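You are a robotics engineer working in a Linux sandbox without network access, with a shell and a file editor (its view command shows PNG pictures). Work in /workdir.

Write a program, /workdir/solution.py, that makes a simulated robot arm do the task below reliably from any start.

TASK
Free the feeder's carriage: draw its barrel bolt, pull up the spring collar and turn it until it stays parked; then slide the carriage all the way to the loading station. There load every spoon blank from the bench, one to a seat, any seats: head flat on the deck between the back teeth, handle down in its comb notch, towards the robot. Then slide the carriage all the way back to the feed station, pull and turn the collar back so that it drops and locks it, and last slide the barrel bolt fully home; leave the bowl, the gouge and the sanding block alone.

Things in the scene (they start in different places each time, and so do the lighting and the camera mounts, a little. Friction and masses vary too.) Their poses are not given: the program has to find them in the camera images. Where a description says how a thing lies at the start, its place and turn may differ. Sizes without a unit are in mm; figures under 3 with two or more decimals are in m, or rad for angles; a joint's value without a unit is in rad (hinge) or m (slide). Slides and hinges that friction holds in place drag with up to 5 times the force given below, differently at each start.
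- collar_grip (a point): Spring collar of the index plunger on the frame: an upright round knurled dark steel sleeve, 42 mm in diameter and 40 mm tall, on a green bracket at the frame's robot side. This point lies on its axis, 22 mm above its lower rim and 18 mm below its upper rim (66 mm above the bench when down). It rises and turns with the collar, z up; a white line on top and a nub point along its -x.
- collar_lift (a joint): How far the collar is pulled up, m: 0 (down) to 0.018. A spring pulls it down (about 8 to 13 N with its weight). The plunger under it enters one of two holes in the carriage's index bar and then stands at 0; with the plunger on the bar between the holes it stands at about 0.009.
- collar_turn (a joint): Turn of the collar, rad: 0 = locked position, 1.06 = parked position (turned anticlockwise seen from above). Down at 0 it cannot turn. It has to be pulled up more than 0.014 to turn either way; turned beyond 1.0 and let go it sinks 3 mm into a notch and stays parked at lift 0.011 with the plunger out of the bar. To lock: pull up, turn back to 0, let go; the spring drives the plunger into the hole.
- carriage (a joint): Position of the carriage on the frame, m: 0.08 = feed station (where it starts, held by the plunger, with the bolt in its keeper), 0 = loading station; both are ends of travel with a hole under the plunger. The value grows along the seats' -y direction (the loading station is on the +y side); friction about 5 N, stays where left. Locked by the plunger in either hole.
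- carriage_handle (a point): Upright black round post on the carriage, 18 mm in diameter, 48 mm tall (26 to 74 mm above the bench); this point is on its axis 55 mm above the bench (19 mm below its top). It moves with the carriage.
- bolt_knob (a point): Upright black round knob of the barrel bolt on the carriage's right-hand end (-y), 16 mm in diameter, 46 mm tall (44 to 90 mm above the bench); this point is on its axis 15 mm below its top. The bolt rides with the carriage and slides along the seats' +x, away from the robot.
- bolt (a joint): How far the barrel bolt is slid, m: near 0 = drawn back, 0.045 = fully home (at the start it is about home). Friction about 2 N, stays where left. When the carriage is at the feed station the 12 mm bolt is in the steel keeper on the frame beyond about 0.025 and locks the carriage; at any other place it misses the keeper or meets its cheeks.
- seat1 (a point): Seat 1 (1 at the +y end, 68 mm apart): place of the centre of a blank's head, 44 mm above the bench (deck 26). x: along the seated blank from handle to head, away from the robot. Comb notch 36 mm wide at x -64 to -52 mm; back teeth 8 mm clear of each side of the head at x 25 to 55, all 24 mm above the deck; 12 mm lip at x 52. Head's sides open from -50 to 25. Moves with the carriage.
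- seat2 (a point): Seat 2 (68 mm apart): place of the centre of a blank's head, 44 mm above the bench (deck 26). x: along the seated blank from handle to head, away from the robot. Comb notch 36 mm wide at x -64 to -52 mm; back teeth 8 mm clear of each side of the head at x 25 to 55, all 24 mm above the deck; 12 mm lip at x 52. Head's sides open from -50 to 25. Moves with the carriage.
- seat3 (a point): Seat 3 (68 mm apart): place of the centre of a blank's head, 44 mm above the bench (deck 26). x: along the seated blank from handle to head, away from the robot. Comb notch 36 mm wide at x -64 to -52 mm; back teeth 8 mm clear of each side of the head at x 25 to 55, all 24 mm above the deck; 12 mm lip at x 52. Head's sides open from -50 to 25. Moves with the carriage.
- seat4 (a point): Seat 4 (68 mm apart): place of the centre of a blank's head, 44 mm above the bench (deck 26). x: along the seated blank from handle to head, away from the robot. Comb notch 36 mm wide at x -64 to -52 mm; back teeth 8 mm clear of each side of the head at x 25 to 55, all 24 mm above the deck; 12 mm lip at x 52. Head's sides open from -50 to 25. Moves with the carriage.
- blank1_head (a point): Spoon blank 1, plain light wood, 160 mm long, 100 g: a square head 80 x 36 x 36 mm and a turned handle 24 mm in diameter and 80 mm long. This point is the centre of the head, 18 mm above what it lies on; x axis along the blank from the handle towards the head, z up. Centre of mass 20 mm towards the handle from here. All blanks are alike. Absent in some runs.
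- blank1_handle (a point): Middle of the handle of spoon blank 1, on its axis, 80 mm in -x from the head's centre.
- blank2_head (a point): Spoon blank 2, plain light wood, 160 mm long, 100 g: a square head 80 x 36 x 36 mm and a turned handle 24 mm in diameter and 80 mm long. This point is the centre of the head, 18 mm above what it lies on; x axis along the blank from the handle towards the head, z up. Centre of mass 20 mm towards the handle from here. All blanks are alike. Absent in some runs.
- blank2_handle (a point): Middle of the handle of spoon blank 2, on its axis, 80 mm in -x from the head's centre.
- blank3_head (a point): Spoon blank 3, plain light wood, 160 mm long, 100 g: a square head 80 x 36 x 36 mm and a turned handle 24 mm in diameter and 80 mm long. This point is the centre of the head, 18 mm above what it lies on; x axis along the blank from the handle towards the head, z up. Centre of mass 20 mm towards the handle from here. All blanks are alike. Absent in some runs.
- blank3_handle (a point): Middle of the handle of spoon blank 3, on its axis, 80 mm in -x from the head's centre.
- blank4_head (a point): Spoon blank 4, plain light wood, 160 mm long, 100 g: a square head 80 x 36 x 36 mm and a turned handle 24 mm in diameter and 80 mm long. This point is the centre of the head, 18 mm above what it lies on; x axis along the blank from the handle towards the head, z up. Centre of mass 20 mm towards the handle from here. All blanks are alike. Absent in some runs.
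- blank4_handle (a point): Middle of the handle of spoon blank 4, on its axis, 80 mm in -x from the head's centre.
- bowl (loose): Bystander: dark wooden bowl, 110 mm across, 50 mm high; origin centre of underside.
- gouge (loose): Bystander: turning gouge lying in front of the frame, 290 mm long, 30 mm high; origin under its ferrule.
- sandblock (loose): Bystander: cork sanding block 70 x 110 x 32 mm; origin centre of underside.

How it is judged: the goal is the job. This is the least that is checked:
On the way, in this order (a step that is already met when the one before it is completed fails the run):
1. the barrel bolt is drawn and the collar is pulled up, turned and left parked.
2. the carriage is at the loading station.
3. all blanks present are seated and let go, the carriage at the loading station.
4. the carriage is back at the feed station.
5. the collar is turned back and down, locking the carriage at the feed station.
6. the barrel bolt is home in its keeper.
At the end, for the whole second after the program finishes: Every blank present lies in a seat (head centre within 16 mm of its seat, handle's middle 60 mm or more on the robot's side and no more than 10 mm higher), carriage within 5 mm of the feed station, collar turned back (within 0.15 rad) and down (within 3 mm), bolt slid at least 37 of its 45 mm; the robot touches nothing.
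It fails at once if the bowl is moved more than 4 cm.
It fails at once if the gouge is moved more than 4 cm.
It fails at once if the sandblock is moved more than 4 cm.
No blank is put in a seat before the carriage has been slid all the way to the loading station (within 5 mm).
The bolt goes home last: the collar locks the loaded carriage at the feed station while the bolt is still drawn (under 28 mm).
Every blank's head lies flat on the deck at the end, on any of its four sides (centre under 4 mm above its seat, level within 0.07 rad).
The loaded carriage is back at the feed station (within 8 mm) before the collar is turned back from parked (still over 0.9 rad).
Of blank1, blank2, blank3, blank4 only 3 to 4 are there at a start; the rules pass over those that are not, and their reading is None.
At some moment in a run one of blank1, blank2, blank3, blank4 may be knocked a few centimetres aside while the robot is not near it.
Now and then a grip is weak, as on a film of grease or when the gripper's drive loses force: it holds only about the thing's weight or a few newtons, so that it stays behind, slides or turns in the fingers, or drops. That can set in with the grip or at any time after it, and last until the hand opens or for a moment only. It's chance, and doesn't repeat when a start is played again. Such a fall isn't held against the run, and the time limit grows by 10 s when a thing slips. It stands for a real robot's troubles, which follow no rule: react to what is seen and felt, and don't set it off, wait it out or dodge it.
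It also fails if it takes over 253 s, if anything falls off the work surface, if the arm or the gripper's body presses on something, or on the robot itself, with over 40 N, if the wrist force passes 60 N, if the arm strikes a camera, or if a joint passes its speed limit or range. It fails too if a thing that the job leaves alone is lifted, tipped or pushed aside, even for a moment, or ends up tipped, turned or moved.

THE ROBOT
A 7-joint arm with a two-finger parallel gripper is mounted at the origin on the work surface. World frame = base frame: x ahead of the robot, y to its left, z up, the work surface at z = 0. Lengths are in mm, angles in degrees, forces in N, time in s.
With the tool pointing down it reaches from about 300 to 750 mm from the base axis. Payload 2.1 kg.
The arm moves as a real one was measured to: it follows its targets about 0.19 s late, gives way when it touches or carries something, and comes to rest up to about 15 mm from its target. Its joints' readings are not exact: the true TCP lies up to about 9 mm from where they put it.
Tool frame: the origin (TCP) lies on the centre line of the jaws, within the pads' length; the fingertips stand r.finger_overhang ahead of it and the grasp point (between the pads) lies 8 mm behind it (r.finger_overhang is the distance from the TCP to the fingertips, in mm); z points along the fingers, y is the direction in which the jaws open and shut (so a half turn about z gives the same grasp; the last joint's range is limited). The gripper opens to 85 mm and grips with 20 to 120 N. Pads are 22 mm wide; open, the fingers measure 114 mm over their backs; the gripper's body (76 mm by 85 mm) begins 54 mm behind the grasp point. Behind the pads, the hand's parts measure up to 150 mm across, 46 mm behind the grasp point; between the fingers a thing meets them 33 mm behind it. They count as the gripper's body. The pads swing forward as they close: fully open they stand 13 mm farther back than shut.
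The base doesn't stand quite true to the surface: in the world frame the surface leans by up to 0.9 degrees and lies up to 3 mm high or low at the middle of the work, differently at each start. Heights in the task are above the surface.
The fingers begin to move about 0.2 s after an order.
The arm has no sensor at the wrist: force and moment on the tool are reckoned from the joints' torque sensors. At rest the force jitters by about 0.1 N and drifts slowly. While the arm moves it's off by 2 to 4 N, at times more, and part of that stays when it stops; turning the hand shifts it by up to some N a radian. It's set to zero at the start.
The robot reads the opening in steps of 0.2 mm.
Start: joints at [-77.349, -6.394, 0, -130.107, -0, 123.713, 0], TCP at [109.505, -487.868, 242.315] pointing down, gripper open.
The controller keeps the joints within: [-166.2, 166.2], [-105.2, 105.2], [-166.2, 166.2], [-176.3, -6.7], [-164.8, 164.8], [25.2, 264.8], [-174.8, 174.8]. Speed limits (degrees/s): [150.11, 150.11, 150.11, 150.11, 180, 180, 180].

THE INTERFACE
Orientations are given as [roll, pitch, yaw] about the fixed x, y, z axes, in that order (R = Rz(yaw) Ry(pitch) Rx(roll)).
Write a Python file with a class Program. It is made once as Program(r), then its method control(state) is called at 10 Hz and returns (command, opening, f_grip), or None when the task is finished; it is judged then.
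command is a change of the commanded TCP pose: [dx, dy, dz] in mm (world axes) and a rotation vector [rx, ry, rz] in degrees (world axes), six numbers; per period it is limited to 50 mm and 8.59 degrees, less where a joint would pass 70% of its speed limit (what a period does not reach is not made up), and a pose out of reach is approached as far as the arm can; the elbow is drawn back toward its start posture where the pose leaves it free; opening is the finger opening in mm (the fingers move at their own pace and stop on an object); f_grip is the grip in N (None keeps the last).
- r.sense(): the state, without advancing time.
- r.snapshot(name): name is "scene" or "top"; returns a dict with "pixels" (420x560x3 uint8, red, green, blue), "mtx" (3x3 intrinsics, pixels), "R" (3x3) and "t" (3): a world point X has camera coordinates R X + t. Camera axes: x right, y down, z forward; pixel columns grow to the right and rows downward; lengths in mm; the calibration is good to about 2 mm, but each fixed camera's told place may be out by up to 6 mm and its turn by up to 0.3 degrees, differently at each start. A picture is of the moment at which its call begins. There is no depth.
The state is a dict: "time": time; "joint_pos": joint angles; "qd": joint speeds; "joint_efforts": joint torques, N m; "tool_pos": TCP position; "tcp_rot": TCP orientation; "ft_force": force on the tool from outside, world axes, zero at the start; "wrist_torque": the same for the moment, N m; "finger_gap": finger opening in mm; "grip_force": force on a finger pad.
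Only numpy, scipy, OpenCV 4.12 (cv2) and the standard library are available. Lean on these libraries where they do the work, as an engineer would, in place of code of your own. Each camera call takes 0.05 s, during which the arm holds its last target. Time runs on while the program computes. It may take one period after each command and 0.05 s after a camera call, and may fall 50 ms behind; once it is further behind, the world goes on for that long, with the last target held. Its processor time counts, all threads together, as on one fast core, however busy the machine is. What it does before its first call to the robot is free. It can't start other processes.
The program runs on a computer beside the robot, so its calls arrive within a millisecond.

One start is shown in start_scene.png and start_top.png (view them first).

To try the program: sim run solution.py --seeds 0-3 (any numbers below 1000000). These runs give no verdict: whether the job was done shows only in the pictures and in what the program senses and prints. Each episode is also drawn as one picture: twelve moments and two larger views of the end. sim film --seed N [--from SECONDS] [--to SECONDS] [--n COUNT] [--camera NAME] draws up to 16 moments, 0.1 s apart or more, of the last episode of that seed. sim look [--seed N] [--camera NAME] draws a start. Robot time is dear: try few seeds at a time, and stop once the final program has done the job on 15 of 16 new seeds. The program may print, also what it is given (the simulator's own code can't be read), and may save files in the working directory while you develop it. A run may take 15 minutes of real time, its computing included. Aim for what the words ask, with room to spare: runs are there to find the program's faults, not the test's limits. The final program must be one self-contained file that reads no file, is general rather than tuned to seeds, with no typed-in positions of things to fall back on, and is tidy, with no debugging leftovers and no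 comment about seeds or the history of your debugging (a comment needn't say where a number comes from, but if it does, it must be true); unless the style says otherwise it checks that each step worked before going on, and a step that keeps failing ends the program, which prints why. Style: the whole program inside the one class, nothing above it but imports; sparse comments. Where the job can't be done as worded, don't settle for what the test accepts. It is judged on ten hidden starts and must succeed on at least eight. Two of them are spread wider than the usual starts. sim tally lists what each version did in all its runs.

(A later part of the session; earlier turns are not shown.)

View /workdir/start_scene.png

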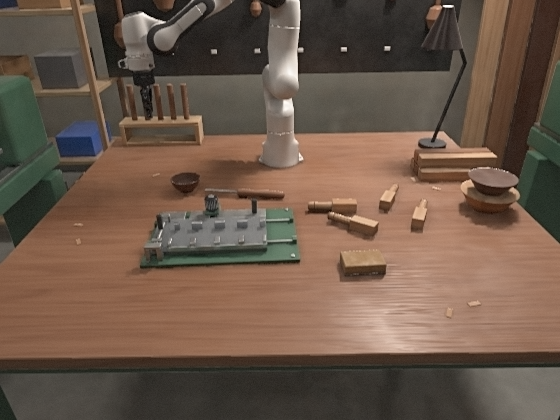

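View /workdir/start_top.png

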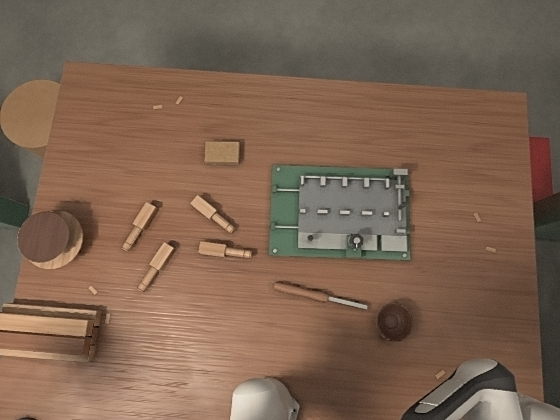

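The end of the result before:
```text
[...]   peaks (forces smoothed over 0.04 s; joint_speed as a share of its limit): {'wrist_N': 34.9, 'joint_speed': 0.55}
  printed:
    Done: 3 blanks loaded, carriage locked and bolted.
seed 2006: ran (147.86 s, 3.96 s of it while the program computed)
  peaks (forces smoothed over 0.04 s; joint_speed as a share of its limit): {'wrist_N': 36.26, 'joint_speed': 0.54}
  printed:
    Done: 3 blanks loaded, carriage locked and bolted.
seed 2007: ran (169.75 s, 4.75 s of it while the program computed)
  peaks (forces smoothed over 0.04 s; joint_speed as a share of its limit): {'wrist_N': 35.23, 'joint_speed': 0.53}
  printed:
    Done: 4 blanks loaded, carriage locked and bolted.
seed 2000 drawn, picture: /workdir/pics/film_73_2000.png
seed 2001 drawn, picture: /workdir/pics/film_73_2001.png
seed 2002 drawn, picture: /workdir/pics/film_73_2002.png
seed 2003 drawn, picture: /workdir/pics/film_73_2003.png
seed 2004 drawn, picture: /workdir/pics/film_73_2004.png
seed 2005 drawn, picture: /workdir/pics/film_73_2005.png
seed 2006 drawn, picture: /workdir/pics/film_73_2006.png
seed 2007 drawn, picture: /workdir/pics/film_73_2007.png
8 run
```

```bash
cd /workdir && sim run solution.py --seeds 2008-2015 2>&1 | tail -80
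```

```bash
cd /workdir && cat solution.py
```

```text
seed 2008: ran (173.07 s, 5.07 s of it while the program computed)
  peaks (forces smoothed over 0.04 s; joint_speed as a share of its limit): {'wrist_N': 34.8, 'joint_speed': 0.53}
  printed:
    Done: 4 blanks loaded, carriage locked and bolted.
seed 2009: ran (167.13 s, 5.03 s of it while the program computed)
  peaks (forces smoothed over 0.04 s; joint_speed as a share of its limit): {'wrist_N': 35.71, 'joint_speed': 0.56}
  printed:
    Done: 4 blanks loaded, carriage locked and bolted.
seed 2010: ran (219.12 s, 7.33 s of it while the program computed)
  peaks (forces smoothed over 0.04 s; joint_speed as a share of its limit): {'wrist_N': 34.8, 'joint_speed': 0.48}
  printed:
    Done: 3 blanks loaded, carriage locked and bolted.
seed 2011: ran (147.04 s, 4.24 s of it while the program computed)
  peaks (forces smoothed over 0.04 s; joint_speed as a share of its limit): {'wrist_N': 35.63, 'joint_speed': 0.51}
  printed:
    Done: 3 blanks loaded, carriage locked and bolted.
seed 2012: ran (170.27 s, 4.78 s of it while the program computed)
  peaks (forces smoothed over 0.04 s; joint_speed as a share of its limit): {'wrist_N': 35.67, 'joint_speed': 0.5}
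  printed:
    Done: 4 blanks loaded, carriage locked and bolted.
seed 2013: ran (167.6 s, 4.9 s of it while the program computed)
  peaks (forces smoothed over 0.04 s; joint_speed as a share of its limit): {'wrist_N': 33.47, 'joint_speed': 0.56}
  printed:
    Done: 4 blanks loaded, carriage locked and bolted.
seed 2014: ran (163.49 s, 4.49 s of it while the program computed)
  peaks (forces smoothed over 0.04 s; joint_speed as a share of its limit): {'wrist_N': 33.75, 'joint_speed': 0.5}
  printed:
    Done: 3 blanks loaded, carriage locked and bolted.
seed 2015: ran (150.14 s, 4.34 s of it while the program computed)
  peaks (forces smoothed over 0.04 s; joint_speed as a share of its limit): {'wrist_N': 36.77, 'joint_speed': 0.48}
  printed:
    Done: 3 blanks loaded, carriage locked and bolted.
seed 2008 drawn, picture: /workdir/pics/film_81_2008.png
seed 2009 drawn, picture: /workdir/pics/film_81_2009.png
seed 2010 drawn, picture: /workdir/pics/film_81_2010.png
seed 2011 drawn, picture: /workdir/pics/film_81_2011.png
seed 2012 drawn, picture: /workdir/pics/film_81_2012.png
seed 2013 drawn, picture: /workdir/pics/film_81_2013.png
seed 2014 drawn, picture: /workdir/pics/film_81_2014.png
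seed 2015 drawn, picture: /workdir/pics/film_81_2015.png
8 run
```

```text
import itertools

import cv2
import numpy as np
from scipy.ndimage import map_coordinates, maximum_filter
from scipy.optimize import least_squares
from scipy.spatial.distance import cdist
from scipy.spatial.transform import Rotation


class Program:
    """Unlock the feeder, load the spoon blanks, lock it again. Units: mm, degrees, N, s.

    Things are located in the top camera; the arm is tied to that picture by feeling the collar.
    The job is a generator that yields once per control period.
    """

    # Feeder frame: origin at the centre of the green plate, axes as the seats'.
    # Carriage parts are given at the feed station, the knob with the bolt home.
    PLATE = (-147.5, 147.5, -221, 221)
    DECK = (-122, 105, -204, 130.5)
    COLLAR, POST, KNOB = (-103, -39.5), (-98, 96), (15, -179.5)
    SEAT_X, SEAT_Y = 47, (-111.5, -43.5, 24.5, 92.5)
    DECK_Z, CAP_Z = 26, 90
    TRAVEL, THROW = 80, 45
    FULL_LIFT, PARK_LIFT, PARK_TURN = 18, 11, 61

    # Places along a blank, from its head's centre: those that fit a seat, and those that only free it.
    SEAT_GRASPS, OTHER_GRASPS = (-21, -29, -10, 2), (16, 28, -60, -80, -102)

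    DT = 0.1
    LAG = np.array([0.02, 0.2, 0.4, 0.31, 0.07])  # the arm's response to its last five targets
    CLEAR_Z = 135
    TRIES = 5

    def __init__(self, r):
        self.r = r
        self.job = self.run()
        self.opening, self.grip = 85, 20
        self.ref = None
        self.bias = np.zeros(6)
        self.servo = np.ones(6)
        self.offset = np.zeros(3)  # arm's reading minus camera's, for the same point
        self.bolt, self.lift = self.THROW, 0
        self.count = 0
        self.bedded = set()  # seats in which a blank was felt to go down to the deck
        self.tried = []  # places gripped before, avoided when a pick is repeated
        self.startled = False

    def control(self, state):
        self.read(state)
        try:
            next(self.job)
        except StopIteration:
            return None
        except RuntimeError as why:
            print(f"Stopped at {state['time']:.1f} s: {why}")
            return None
        return self.command(), self.opening, self.grip

    # ------------------------------------------------------------------- the job

    def run(self):
        self.find_feeder()
        self.find_bystanders()
        self.look()
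        if self.count < 3:
            raise RuntimeError(f"only {self.count} blanks are to be seen")
        self.beds = self.blanks
        yield from self.register()
        yield from self.set_bolt(0)
        yield from self.set_collar(parked=True)
        yield from self.set_carriage(self.TRAVEL)
        yield from self.load(self.TRAVEL)
        yield from self.set_carriage(0)
        yield from self.load(0)
        yield from self.set_collar(parked=False)
        yield from self.set_bolt(self.THROW)
        yield from self.step_back()
        if len(self.seated()) < self.count:
            raise RuntimeError("a blank is out of its seat at the end")
        print(f"Done: {self.count} blanks loaded, carriage locked and bolted.")

    def register(self):
        """Let the jaws pull the soft arm onto the collar, across and along, and touch its top."""
        yield from self.centre_on_collar(self.feeder[2], 62)
        self.offset[2] = self.bench_z = yield from self.feel_collar()
        yield from self.centre_on_collar(self.feeder[2] + 90, 66)

    def centre_on_collar(self, yaw, height):
        spot, jaws = self.at(*self.COLLAR, height), self.place((0, 0, yaw), (0, 1, 0))
        for miss in ((0, 0), (0, 10), (0, -10), (0, 0), (14, 0), (-14, 0)):
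            gap = yield from self.take(spot + self.place((0, 0, yaw), (*miss, 0)), yaw, 85, 25)
            error = (self.pose[:3] - spot) @ jaws
            yield from self.let_go(85)
            if 37 < gap < 43:
                self.offset += error * jaws
                return
        raise RuntimeError("the collar is not where the camera shows it")

    def feel_collar(self):
        """Height of the collar's top above its lowest position."""
        top = self.at(*self.COLLAR, self.CAP_Z)
        self.opening = 0
        yield from self.move([*top[:2], self.pose[2]])
        yield from self.wait(lambda: self.gap < 3, 1.5)
        if not (yield from self.touch(top[2] - 25)):
            raise RuntimeError("the top of the collar was not felt")
        height = self.tips() - top[2]
        yield from self.rise()
        return height

    def set_collar(self, parked):
        """Pull, turn and lower the collar; the height at which it then stays tells if it worked."""
        goal, sense = (self.PARK_LIFT, 1) if parked else (0, -1)
        yaw = self.feeder[2] + (0 if parked else self.PARK_TURN)
        for _ in range(self.TRIES):
            gap = yield from self.take(self.at(*self.COLLAR, 65 + self.lift), yaw, 64, 70)
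            if 37 < gap < 47:
                way = self.FULL_LIFT - self.lift
                pulled = yield from self.shove((0, 0, 1, 0, 0, 0), way, 35, 28)
                if abs(pulled - way) < 5 and (yield from self.twist(sense)):
                    yield from self.move([*self.ref[:2], self.pose[2] + goal - self.FULL_LIFT], speed=70)
                    yield from self.pause(0.2)
            yield from self.let_go(64)
            lift = yield from self.feel_collar()
            self.lift = np.clip(lift, 0, self.FULL_LIFT)
            if -2 < lift - goal < 1.5:
                return
            if not parked and lift < self.PARK_LIFT - 1.5:  # the plunger stands on the bar
                yield from self.push_carriage(0)
        raise RuntimeError(f"the collar will not {'park' if parked else 'lock'}")

    def set_bolt(self, goal):
        drawn = self.KNOB[0] - self.THROW
        for _ in range(self.TRIES):
            knob = self.at(drawn + self.bolt, self.KNOB[1], 64)
            reached = yield from self.slide(knob, 0, 1 if goal else -1, abs(goal - self.bolt), 16, 28)
            if reached is not None:
                self.bolt = np.clip(reached - drawn, 0, self.THROW)
            if abs(self.bolt - goal) < 5:
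                return
        raise RuntimeError(f"the bolt will not go {'home' if goal else 'back'}")

    def set_carriage(self, goal):
        tries = 0
        while abs(self.shift - goal) > 3.5:
            if tries == self.TRIES:
                raise RuntimeError(f"the carriage will not reach the {'loading' if goal else 'feed'} station")
            tries += 1
            yield from self.push_carriage(goal)
        self.shift = goal

    def push_carriage(self, goal):
        post = self.at(self.POST[0], self.POST[1] + self.shift, 46)
        yield from self.slide(post, 1, 1 if goal else -1, abs(goal - self.shift), 18, 40)
        yield from self.step_back()

    def slide(self, spot, axis, sense, way, width, limit):
        """Push an upright post along feeder axis 0 or 1, with the flat of a pad, to its stop.
        Returns the coordinate at which the post was left, None if it was not in the jaws."""
        direction = sense * self.place((0, 0, self.feeder[2]), np.eye(6)[axis])
        reached = None
        gap = yield from self.take(spot, self.feeder[2] + 90 * (1 - axis), 56, 60)
        if abs(gap - width) < 4:
            yield from self.shove(direction, way + (spot - self.pose[:3]) @ direction[:3], 45, limit)
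            yield from self.move(self.pose[:3], speed=120)
            if self.gap > width - 4:
                reached = self.local(self.feeder, self.pose[:3] - self.offset)[axis] - sense * (self.gap - gap) / 2
        yield from self.let_go(56)
        return reached

    def load(self, station):
        """Pick, seat and look again until every blank is seen in a seat."""
        for _ in range(self.count + 2 * self.TRIES):
            yield from self.set_carriage(station)
            seated = self.seated()
            if len(seated) >= self.count:
                return
            loose = [b for i, b in enumerate(self.blanks) if i not in seated.values()]
            if loose:
                blank, along, side, opening = self.choose_grasp(loose)
                others = [b for b in self.blanks if b is not blank]
                held = yield from self.pick(blank, along, side, opening)
                if held and along in self.SEAT_GRASPS and self.holds_head():
                    yield from self.seat(self.free_seat(others, seated), *held)
                elif held:
                    yield from self.put_aside(others, *held)
            yield from self.step_back()
        raise RuntimeError(f"only {len(self.seated())} of {self.count} blanks could be seated")

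    def seated(self):
        """Which blank lies properly in which seat."""
        found = {}
        for i, b in enumerate(self.blanks):
            head, neck = self.local(self.feeder, self.place(b, [(0, 0), (-58, 0)])) - (self.SEAT_X, self.shift)
            for k, y in enumerate(self.SEAT_Y):
                if -7 < head[0] < 11.5 and abs(head[1] - y) < 8 and abs(neck[1] - y) < 7 and neck[0] < -40:
                    found[k] = i
        self.bedded &= set(found)
        return {k: found[k] for k in self.bedded}

    def room_for(self, pose, others, cap):
        """Free space around a blank's axis if it lay at a pose."""
        spine = self.place(pose, self.grid(np.arange(-120, 41, 10), (0,)))
        gaps = [self.distance_to_blank(b, spine).min() for b in others]
        return min(cap, cdist(spine, self.bystanders).min(), *gaps)

    def free_seat(self, others, seated):
        """The farthest seat with room, so that no blank is carried over another."""
        def room(k):
            head = self.place(self.feeder, (self.SEAT_X, self.SEAT_Y[k] + self.shift))
            return self.room_for((*head, self.feeder[2]), others, 38)

        return max((k for k in range(4 - self.count, 4) if k not in seated), key=room)

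    def choose_grasp(self, loose):
        """Blank, place along and across it, and opening that leave the fingers most room."""
        flanks = np.add.outer(self.SEAT_Y, (-34, 34)).ravel() + self.shift
        teeth = np.vstack([self.grid(self.SEAT_X + np.array([30, 40, 50]), flanks),
                           self.grid((self.SEAT_X - 58,), np.add.outer(flanks, (-11, 0, 11)).ravel())])
        teeth = self.place(self.feeder, teeth)
        options = []
        for b in loose:
            others = [o for o in self.blanks if o is not b]
            near = self.distance_to_blank(b, self.bystanders)
            side = -3 * np.sign(self.local(b, self.bystanders[near.argmin()])[1]) * (near.min() < 12)
            for along, play in itertools.product(self.SEAT_GRASPS + self.OTHER_GRASPS, (12, 8.5, 5.5)):
                half = play + (18 if along > -40 else 12)
                backs = half + np.array([0, 8, 15])
                fingers = self.place(b, self.grid(along + np.array([-12, 0, 12]), side + np.r_[backs, -backs]))
                room = min([50, 2 * (cdist(fingers, self.bystanders).min() - 8), cdist(fingers, teeth).min() - 3]
                           + [self.distance_to_blank(o, fingers).min() for o in others])
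                worth = min(room, play) + 0.04 * room - 0.04 * abs(along + 21) - 4 * (along in self.OTHER_GRASPS)
                worth += 12 if self.over_plate(b[:2]) else -2 * self.over_plate(fingers, 4).any()
                worth -= 5 * sum(np.linalg.norm(self.place(b, (along, 0)) - p) < 6 for p in self.tried)
                options.append((worth, b, along, side, 2 * half))
        return max(options, key=lambda o: o[0])[1:]

    def hand_yaw(self, spot, yaw):
        """The nearest to a yaw that the last joint's range allows."""
        bearing = np.degrees(np.arctan2(spot[1], spot[0]))
        return bearing + np.clip(self.wrap(yaw - bearing), -168, 168)

    def pick(self, blank, along, side, opening):
        """Returns where along it the blank is held and how far it hangs below the TCP, or None."""
        spot = self.place(blank, (along, side)) + self.offset[:2]
        on_feeder = self.over_plate(blank[:2])
        floor = self.offset[2] + self.DECK_Z if on_feeder else self.bench_z
        self.opening = opening
        yield from self.move([*spot, self.offset[2] + self.CLEAR_Z], self.hand_yaw(spot, blank[2]))
        yield from self.settle(2.5)
        self.startled = not self.startled and self.has_moved(blank)
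        if self.startled:
            return None
        self.tried.append(self.place(blank, (along, 0)))
        if (yield from self.move([*spot, floor + (80 if on_feeder else 52)], speed=150, guarded=True)):
            yield from self.touch(floor - 30)
        ground = self.tips()
        if not on_feeder:
            if ground > floor + 19:
                return None
            self.bench_z = min(ground, floor + 5)
        yield from self.back_off(8)  # the pads swing down as they close
        gap = yield from self.close(50)
        held = self.local(blank, self.pose[:3] - self.offset)[0], self.pose[2] - ground
        if not 20 < gap < (60 if on_feeder else 40):
            yield from self.let_go(max(opening, gap + 4))
            return None
        yield from self.rise(self.offset[2] + held[1] + (105 if on_feeder else 88))
        return held if self.gap > 20 else None

    def seat(self, k, along, hang):
        spot = self.at(self.SEAT_X + 2 + along, self.SEAT_Y[k] + self.shift, self.DECK_Z + hang)
        height = self.ref[2]
        if not self.over_plate(self.pose[:2]):  # square the blank before it comes over the feeder
            y = max(self.PLATE[3], self.local(self.feeder, self.pose[:2])[1] - 150)
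            yield from self.move([*self.at(self.SEAT_X + along, y, 0)[:2], height], self.feeder[2], speed=300)
        if self.gap > 20:
            yield from self.move([*spot[:2], height], self.feeder[2], speed=250)
        if self.gap < 20:
            return
        if (yield from self.move(spot + [0, 0, 38], speed=120, guarded=True)):
            yield from self.settle(1.2)
            yield from self.touch(spot[2] - 12)
        if self.pose[2] > spot[2] + 6:  # it has slid or turned in the fingers, or is caught on a tooth
            yield from self.shove((0, 0, -1, 0, 0, 0), self.pose[2] - spot[2], 30, 10)
        if self.pose[2] < spot[2] + 14 and self.holds_head():
            self.bedded.add(k)
        self.ref[2] = self.pose[2]
        yield from self.let_go(48)

    def put_aside(self, others, along, hang):
        """Lay an awkwardly held blank in the roomiest of the places where blanks lay at first."""
        def room(bed):
            head = self.place(bed, self.grid((-40, 0), (-35, 35)))
            return self.room_for(bed, others, 45) + min(cdist(head, self.bystanders).min(), 40)

        bed = max(self.beds, key=room)
        spot = self.place(bed, (along, 0)) + self.offset[:2]
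        yield from self.move([*spot, self.ref[2]], self.hand_yaw(spot, bed[2]), speed=250)
        yield from self.settle(3)
        if self.gap > 20:
            yield from self.touch(self.bench_z + hang - 12, 40)
< truncated lines 305-448 >
...the fingertips at spot; returns the gap, 0 if the way is blocked."""
        self.opening = opening
        yield from self.move([*spot[:2], self.offset[2] + self.CLEAR_Z - 5], yaw)
        yield from self.settle(3)
        yield from self.wait(lambda: self.gap > opening - 3, 1)
        if not (yield from self.move(spot + [0, 0, self.overhang(30)], speed=90, guarded=True)):
            return 0
        yield from self.pause(0.2)
        yield from self.settle(2)
        gap = yield from self.close(force)
        self.ref[:3] = self.pose[:3]
        return gap

    def let_go(self, opening):
        self.opening = opening
        yield from self.wait(lambda: self.gap > opening - 3, 1.2)
        yield from self.rise()

    def step_back(self):
        """Clear the cameras' view and look."""
        yield from self.rise()
        x = np.clip(self.feeder[0] - 290, 100, 270)
        yield from self.move((x, -np.sqrt(440 ** 2 - x ** 2), 190), self.feeder[2])
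        yield from self.pause(0.3)
        self.look()

    # ------------------------------------------------------------------ geometry

    @staticmethod
    def wrap(angle):
        return (angle + 180) % 360 - 180

    @staticmethod
    def place(pose, pts):
        """Points of the frame with planar pose (x, y, yaw), in its parent's frame."""
        out = np.array(pts, float)
        c, s = np.cos(np.radians(pose[2])), np.sin(np.radians(pose[2]))
        out[..., :2] = out[..., :2] @ np.array([[c, s], [-s, c]]) + pose[:2]
        return out

    def local(self, pose, pts):
        out = np.array(pts, float)
        out[..., :2] -= pose[:2]
        return self.place((0, 0, -pose[2]), out)

    @staticmethod
    def grid(*axes):
        return np.stack(np.meshgrid(*axes, indexing="ij"), -1).reshape(-1, len(axes)).astype(float)

    def over_plate(self, pts, margin=0):
        p = self.local(self.feeder, pts)
        return (abs(p[..., 0]) < self.PLATE[1] + margin) & (abs(p[..., 1]) < self.PLATE[3] + margin)

    @staticmethod
    def in_reach(pts, margin=0):
        x, y = pts[..., 0], pts[..., 1]
        return (np.hypot(x, y) < 830 + margin) & (x > 220 - margin) & (abs(y) < 590 + margin)

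    def blank_parts(self, b):
        """Head, handle and top of the head of a blank b = (x, y, yaw, z) as point sets."""
        ring = [(x, 12 * np.cos(a), 12 * np.sin(a)) for x in (-120, -40) for a in np.arange(12) * np.pi / 6]
        parts = self.grid((-40, 40), (-18, 18), (-18, 18)), ring, self.grid((-40, 40), (-18, 18), (18,))
        return [self.place(b, p) + [0, 0, b[3]] for p in parts]

    def distance_to_blank(self, b, pts):
        x, y = self.local(b, pts).T[:2]
        head = np.hypot(np.maximum(abs(x) - 40, 0), np.maximum(abs(y) - 18, 0))
        handle = np.hypot(np.maximum(abs(x + 80) - 40, 0), np.maximum(abs(y) - 12, 0))
        return np.minimum(head, handle)

    # -------------------------------------------------------------------- vision

    def look(self):
        self.top, self.scene = self.shoot("top"), self.shoot("scene")
        self.shift = self.find_carriage()
        self.blanks = self.find_blanks()
        self.count = max(self.count, len(self.blanks))

    def shoot(self, name):
        shots = [self.r.snapshot(name) for _ in range(2)]
        cam = shots[0]
        return {"rgb": np.mean([s["pixels"] for s in shots], 0, dtype=np.float32),
                "P": np.asarray(cam["mtx"]) @ np.c_[cam["R"], cam["t"]]}

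    @staticmethod
    def project(view, pts):
        q = np.asarray(pts) @ view["P"][:, :3].T + view["P"][:, 3]
        return q[..., :2] / q[..., 2:]

    def sample(self, view, image, pts):
        uv = self.project(view, pts)
        return map_coordinates(image, [uv[..., 1], uv[..., 0]], order=1, mode="nearest")

    def draw(self, view, pts, window=None, blur=1.3):
        """Soft silhouette of a convex body in a window (u, v, width, height) of the picture."""
        u, v, w, h = window or (0, 0, *view["rgb"].shape[1::-1])
        uv = (self.project(view, pts) - [u, v]) * 3 + 1
        fine = np.zeros((3 * h, 3 * w), np.uint8)
        cv2.fillConvexPoly(fine, cv2.convexHull(np.int32(np.round(uv * 16))), 255, cv2.LINE_AA, 4)
        coarse = cv2.resize(fine, (w, h), interpolation=cv2.INTER_AREA)
        return cv2.GaussianBlur(np.float32(coarse) / 255, (0, 0), blur)

    def cover(self, view, b, window=None, blur=1.3):
        return np.minimum(sum(self.draw(view, p, window, blur) for p in self.blank_parts(b)[:2]), 1)

    def window(self, view, pts, margin):
        uv, size = self.project(view, pts), np.array(view["rgb"].shape[1::-1])
        u, v = np.clip(uv.min(0) - margin, 0, size - 8).astype(int)
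        w, h = np.clip(uv.max(0) + margin + 1, (u + 8, v + 8), size).astype(int) - (u, v)
        return (u, v, w, h), np.s_[v:v + h, u:u + w]

    def fit(self, view, image, weight, parts, guess, margin=5):
        """Planar pose at which the silhouettes of parts(pose), each of one level, best match an image."""
        window, crop = self.window(view, np.vstack(parts(guess)), margin)
        near = sum(self.draw(view, p, window, margin / 2) for p in parts(guess)) > 0.02
        wt = (weight[crop] * near).ravel()
        seen = image[crop].ravel() * wt

        def residual(step):
            basis = np.stack([wt] + [self.draw(view, p, window).ravel() * wt for p in parts(guess + step)], 1)
            return basis @ np.linalg.lstsq(basis, seen, rcond=1e-3)[0] - seen

        def jacobian(step):
            return np.stack([residual(step + d) - residual(step - d) for d in np.eye(3) / 2], 1)

        return guess + least_squares(residual, np.zeros(3), jacobian, x_scale=6, max_nfev=8, ftol=5e-3).x

    def plan_view(self, image, cell, height):
        axes = np.arange(80, 980, cell), np.arange(-720, 720, cell)
        cells = self.grid(*axes, (0,))
        cells[:, 2] = height(cells)
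        cells = cells.reshape(len(axes[0]), len(axes[1]), 3)
        return cells, np.float32(self.sample(self.top, image, cells))

    def search(self, plan, cell, reach, angles, kernel):
        """Response of a plan view to kernel(x, y), at each angle and cell."""
        n = int(reach / cell)
        pts = self.grid(*[np.arange(-n, n + 1) * cell] * 2)
        kernels = [np.float32(kernel(*self.local((0, 0, a), pts).T)).reshape(2 * n + 1, -1) for a in angles]
        return np.array([cv2.filter2D(plan, -1, k, borderType=cv2.BORDER_CONSTANT) for k in kernels])

    def find_box(self, image, half, height, angles, allowed, band=9):
        """Pose and contrast of the rectangle that stands out most from what lies around it."""
        def sides(x, y):
            out = np.maximum(abs(x) - half[0], abs(y) - half[1])
            inner, outer = (out < 0) & (out > -band), (out >= 0) & (out < band)
            return inner / inner.sum() - outer / outer.sum()

        cells, plan = self.plan_view(image, max(band / 3, 4), lambda c: height)
        score = self.search(plan, max(band / 3, 4), np.hypot(*half) + 2 * band, angles, sides) * allowed(cells)
        a, i, j = np.unravel_index(score.argmax(), score.shape)
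        return np.r_[cells[i, j, :2], angles[a]], score.max()

    def find_feeder(self):
        self.top = self.shoot("top")
        r, g, b = cv2.split(self.top["rgb"])
        green = (g - r) / (r + g + b + 10)
        guess, contrast = self.find_box(green, self.PLATE[1::2], 10, np.arange(-30, 31, 3), self.in_reach, 21)
        if contrast < 0.05:
            raise RuntimeError("the feeder is not to be seen")
        bodies = (self.grid(self.PLATE[:2], self.PLATE[2:], (10,)),
                  self.grid(self.DECK[:2], self.DECK[2:], (14, self.DECK_Z)))
        self.feeder = self.fit(self.top, green, np.ones_like(green),
                               lambda p: [self.place(p, q) for q in bodies], guess, 10)

    def find_bystanders(self):
        """Outlines for the fingers to keep off, and the light wood in the picture that is no blank."""
        def on_bench(cells):
            return self.in_reach(cells, 80) & (abs(cells[..., 1]) < 500) & ~self.over_plate(cells, 22)

        wood = self.wood(self.top)[0]
        r, g, b = cv2.split(self.top["rgb"])
        light = np.log(r + g + b + 30)
        lighter = np.clip(light - cv2.blur(light, (21, 21)), -0.1, 0.06)
        block, _ = self.find_box(lighter + 0.4 * np.clip(wood, 0, 0.3), (55, 35), 32, np.arange(0, 180, 5), on_bench)
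        blade, _ = self.find_box((b - r) / (r + g + b + 10), (55, 7), 14, np.arange(50, 131, 2), on_bench)
        self.bystanders = np.vstack([self.place(block, self.grid(np.linspace(-55, 55, 23), np.linspace(-35, 35, 15))),
                                     self.place(blade, self.grid(np.linspace(-55, 235, 59), np.linspace(-16, 16, 7)))])
        v, u = np.indices(wood.shape)
        to_bench = np.linalg.inv(self.top["P"][:, [0, 1, 3]])
        ground = cv2.perspectiveTransform(np.float32(np.dstack([u, v])), to_bench)
        far = (cv2.blur(wood, (3, 3)) > 0.12) & ~self.in_reach(ground)
        body = self.draw(self.top, self.place(block, self.grid((-55, 55), (-35, 35), (0, 32))))
        self.clutter = (cv2.dilate(np.uint8(far), np.ones((5, 5))) > 0) | (body > 0.1)

    def find_carriage(self):
        """Its shift from the feed station, from the ends of the bright index bar."""
        shifts = np.arange(-5, self.TRAVEL + 5.1, 0.25)
        image = np.log(self.top["rgb"][..., 0] + 40)

        def red(y):
            pts = self.place(self.feeder, self.grid(np.arange(-115, -84, 3), y + shifts, (self.DECK_Z,)))
            return self.sample(self.top, image, pts).reshape(-1, len(shifts)).mean(0)

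        low, high = self.DECK[2:]
        edges = sum(red(low + d) - red(low - d) + red(high - d) - red(high + d) for d in (1.5, 3))
        return shifts[edges.argmax()]

    def wood(self, view):
        """An image that is high on light wood and about 0 on bench and feeder, and where it holds."""
        r, g, b = cv2.split(view["rgb"])
        plate = self.draw(view, self.place(self.feeder, self.grid(self.PLATE[:2], self.PLATE[2:], (0, 12))), blur=1.7)
        bench = self.grid(np.arange(300, 800, 10), np.arange(150, 600, 10), (0,))
        hue = np.median(self.sample(view, (g - b) / np.maximum(r - b, 8), bench))
        warmth = np.median(self.sample(view, r - b, bench))
        on_bench = (g - b - hue * (r - b)) / (0.17 * warmth) * (r - g > 0.15 * warmth)
        on_plate = (r - b) / (1.2 * warmth)
        valid = (plate < 0.03) | (plate > 0.97)
        return np.clip(np.where(plate > 0.5, on_plate, on_bench), -0.3, 2) * valid, valid

    def fit_blank(self, image, valid, b):
        """A blank's refined pose and the correlation of its silhouette with the image."""
        b = np.r_[self.fit(self.top, image, valid, lambda p: self.blank_parts((*p, b[3])), b[:3]), b[3]]
        window, crop = self.window(self.top, np.vstack(self.blank_parts(b)), 7)
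        cover = self.cover(self.top, b, window)
        used = valid[crop] & (self.cover(self.top, b, window, 3) > 0.02)
        if (cover * used).sum() < 0.5 * cover.sum():
            return b, 0
        lit = cover + 0.6 * self.draw(self.top, self.blank_parts(b)[2], window)
        return b, max(np.corrcoef(model[used], image[crop][used])[0, 1] for model in (cover, lit))

    def propose_blanks(self, image, valid):
        """Rough poses of the set of blanks that best covers the light wood without overlapping."""
        def body(x, y):
            return (abs(x) < 80) & (abs(y) < np.where(x > 0, 18, 12))

        def kernel(x, y):
            inside = body(x, y)
            around = (abs(x) < 90) & (abs(y) < np.where(x > 0, 28, 22)) & ~inside
            return inside / inside.sum() - 0.25 * around / around.sum()

        def height(pts):
            return np.where(self.over_plate(pts), self.DECK_Z + 18, 18)

        cell, angles = 4, np.arange(0, 360, 5)
        cells, plan = self.plan_view(image * valid, cell, lambda c: height(c) + 3)
        level = np.maximum(maximum_filter(cv2.blur(plan, (3, 3)), 13), np.where(self.over_plate(cells), 0.6, 0.25))
        vote = np.clip((plan / level - 0.48) * 4, -1, 1) * self.sample(self.top, np.float32(valid), cells)
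        score = self.search(np.float32(vote), cell, 96, angles, kernel) * self.in_reach(cells, 50)
        peaks = np.argwhere(score > 0.35)
        rest = np.c_[cells[peaks[:, 1], peaks[:, 2], :2], angles[peaks[:, 0]], score[tuple(peaks.T)]]
        shape = self.grid(np.arange(-78, 80, 4), np.arange(-16, 17, 4))
        shape = shape[body(*shape.T)]
        poses, gains, spots = [], [], []
        while len(rest) and len(poses) < 44:
            best = rest[rest[:, 3].argmax()]
            poses.append(best[:3])
            gains.append(best[3] - 0.3)
            spots.append(self.place(best, shape))
            apart = (abs(self.local(best, rest[:, :2])) > (14, 9)).any(1)
            rest = rest[apart | (abs(self.wrap(rest[:, 2] - best[2])) > 12)]
        if not poses:
            return []
        overlap = np.array([body(*self.local(p, spots).T).mean(0) for p in poses])
        gains, overlap = np.r_[gains, np.zeros(4)], np.pad(overlap + overlap.T, (0, 4))
        sets = np.array(list(itertools.combinations(range(len(gains)), 4)))
        worth = gains[sets].sum(1) - 1.3 * sum(overlap[sets[:, i], sets[:, j]] for i in range(4) for j in range(i))
        chosen = [poses[i] for i in sets[worth.argmax()] if i < len(poses)]
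        heads = [self.place(p, (40, 0)) for p in chosen]
        return [np.r_[head, p[2], height(head)] for head, p in zip(heads, chosen)]

    def find_blanks(self):
        image, valid = self.wood(self.top)
        valid &= ~self.clutter
        blanks = self.propose_blanks(image, valid)
        covers, matches = [self.cover(self.top, b) for b in blanks], np.zeros(len(blanks))
        for sweep, i in itertools.product(range(2), range(len(blanks))):
            alone = valid & (sum(c for j, c in enumerate(covers) if j != i) < 0.15)
            b = blanks[i]
            blanks[i], matches[i] = self.fit_blank(image, alone, b)
            if sweep and matches[i] < 0.9:
                other, match = self.fit_blank(image, alone, np.r_[self.place(b, (-80, 0)), b[2] + 180, b[3]])
                if match > matches[i] + 0.03:
                    blanks[i], matches[i] = other, match
            covers[i] = self.cover(self.top, blanks[i])
        order = np.argsort(-matches)
        return [blanks[i] for n, i in enumerate(order)
                if n < self.count and matches[i] > 0.55 or matches[i] > 0.8 and self.in_reach(blanks[i], 10)]

    def has_moved(self, b):
        """Whether the scene camera, which sees under the hand, shows a change at a blank."""
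        now = self.shoot("scene")
        window, crop = self.window(now, np.vstack(self.blank_parts(b)), 6)
        used = self.cover(now, b, window, 3) > 0.1
        return np.corrcoef(*[self.wood(view)[0][crop][used] for view in (self.scene, now)])[0, 1] < 0.8
```

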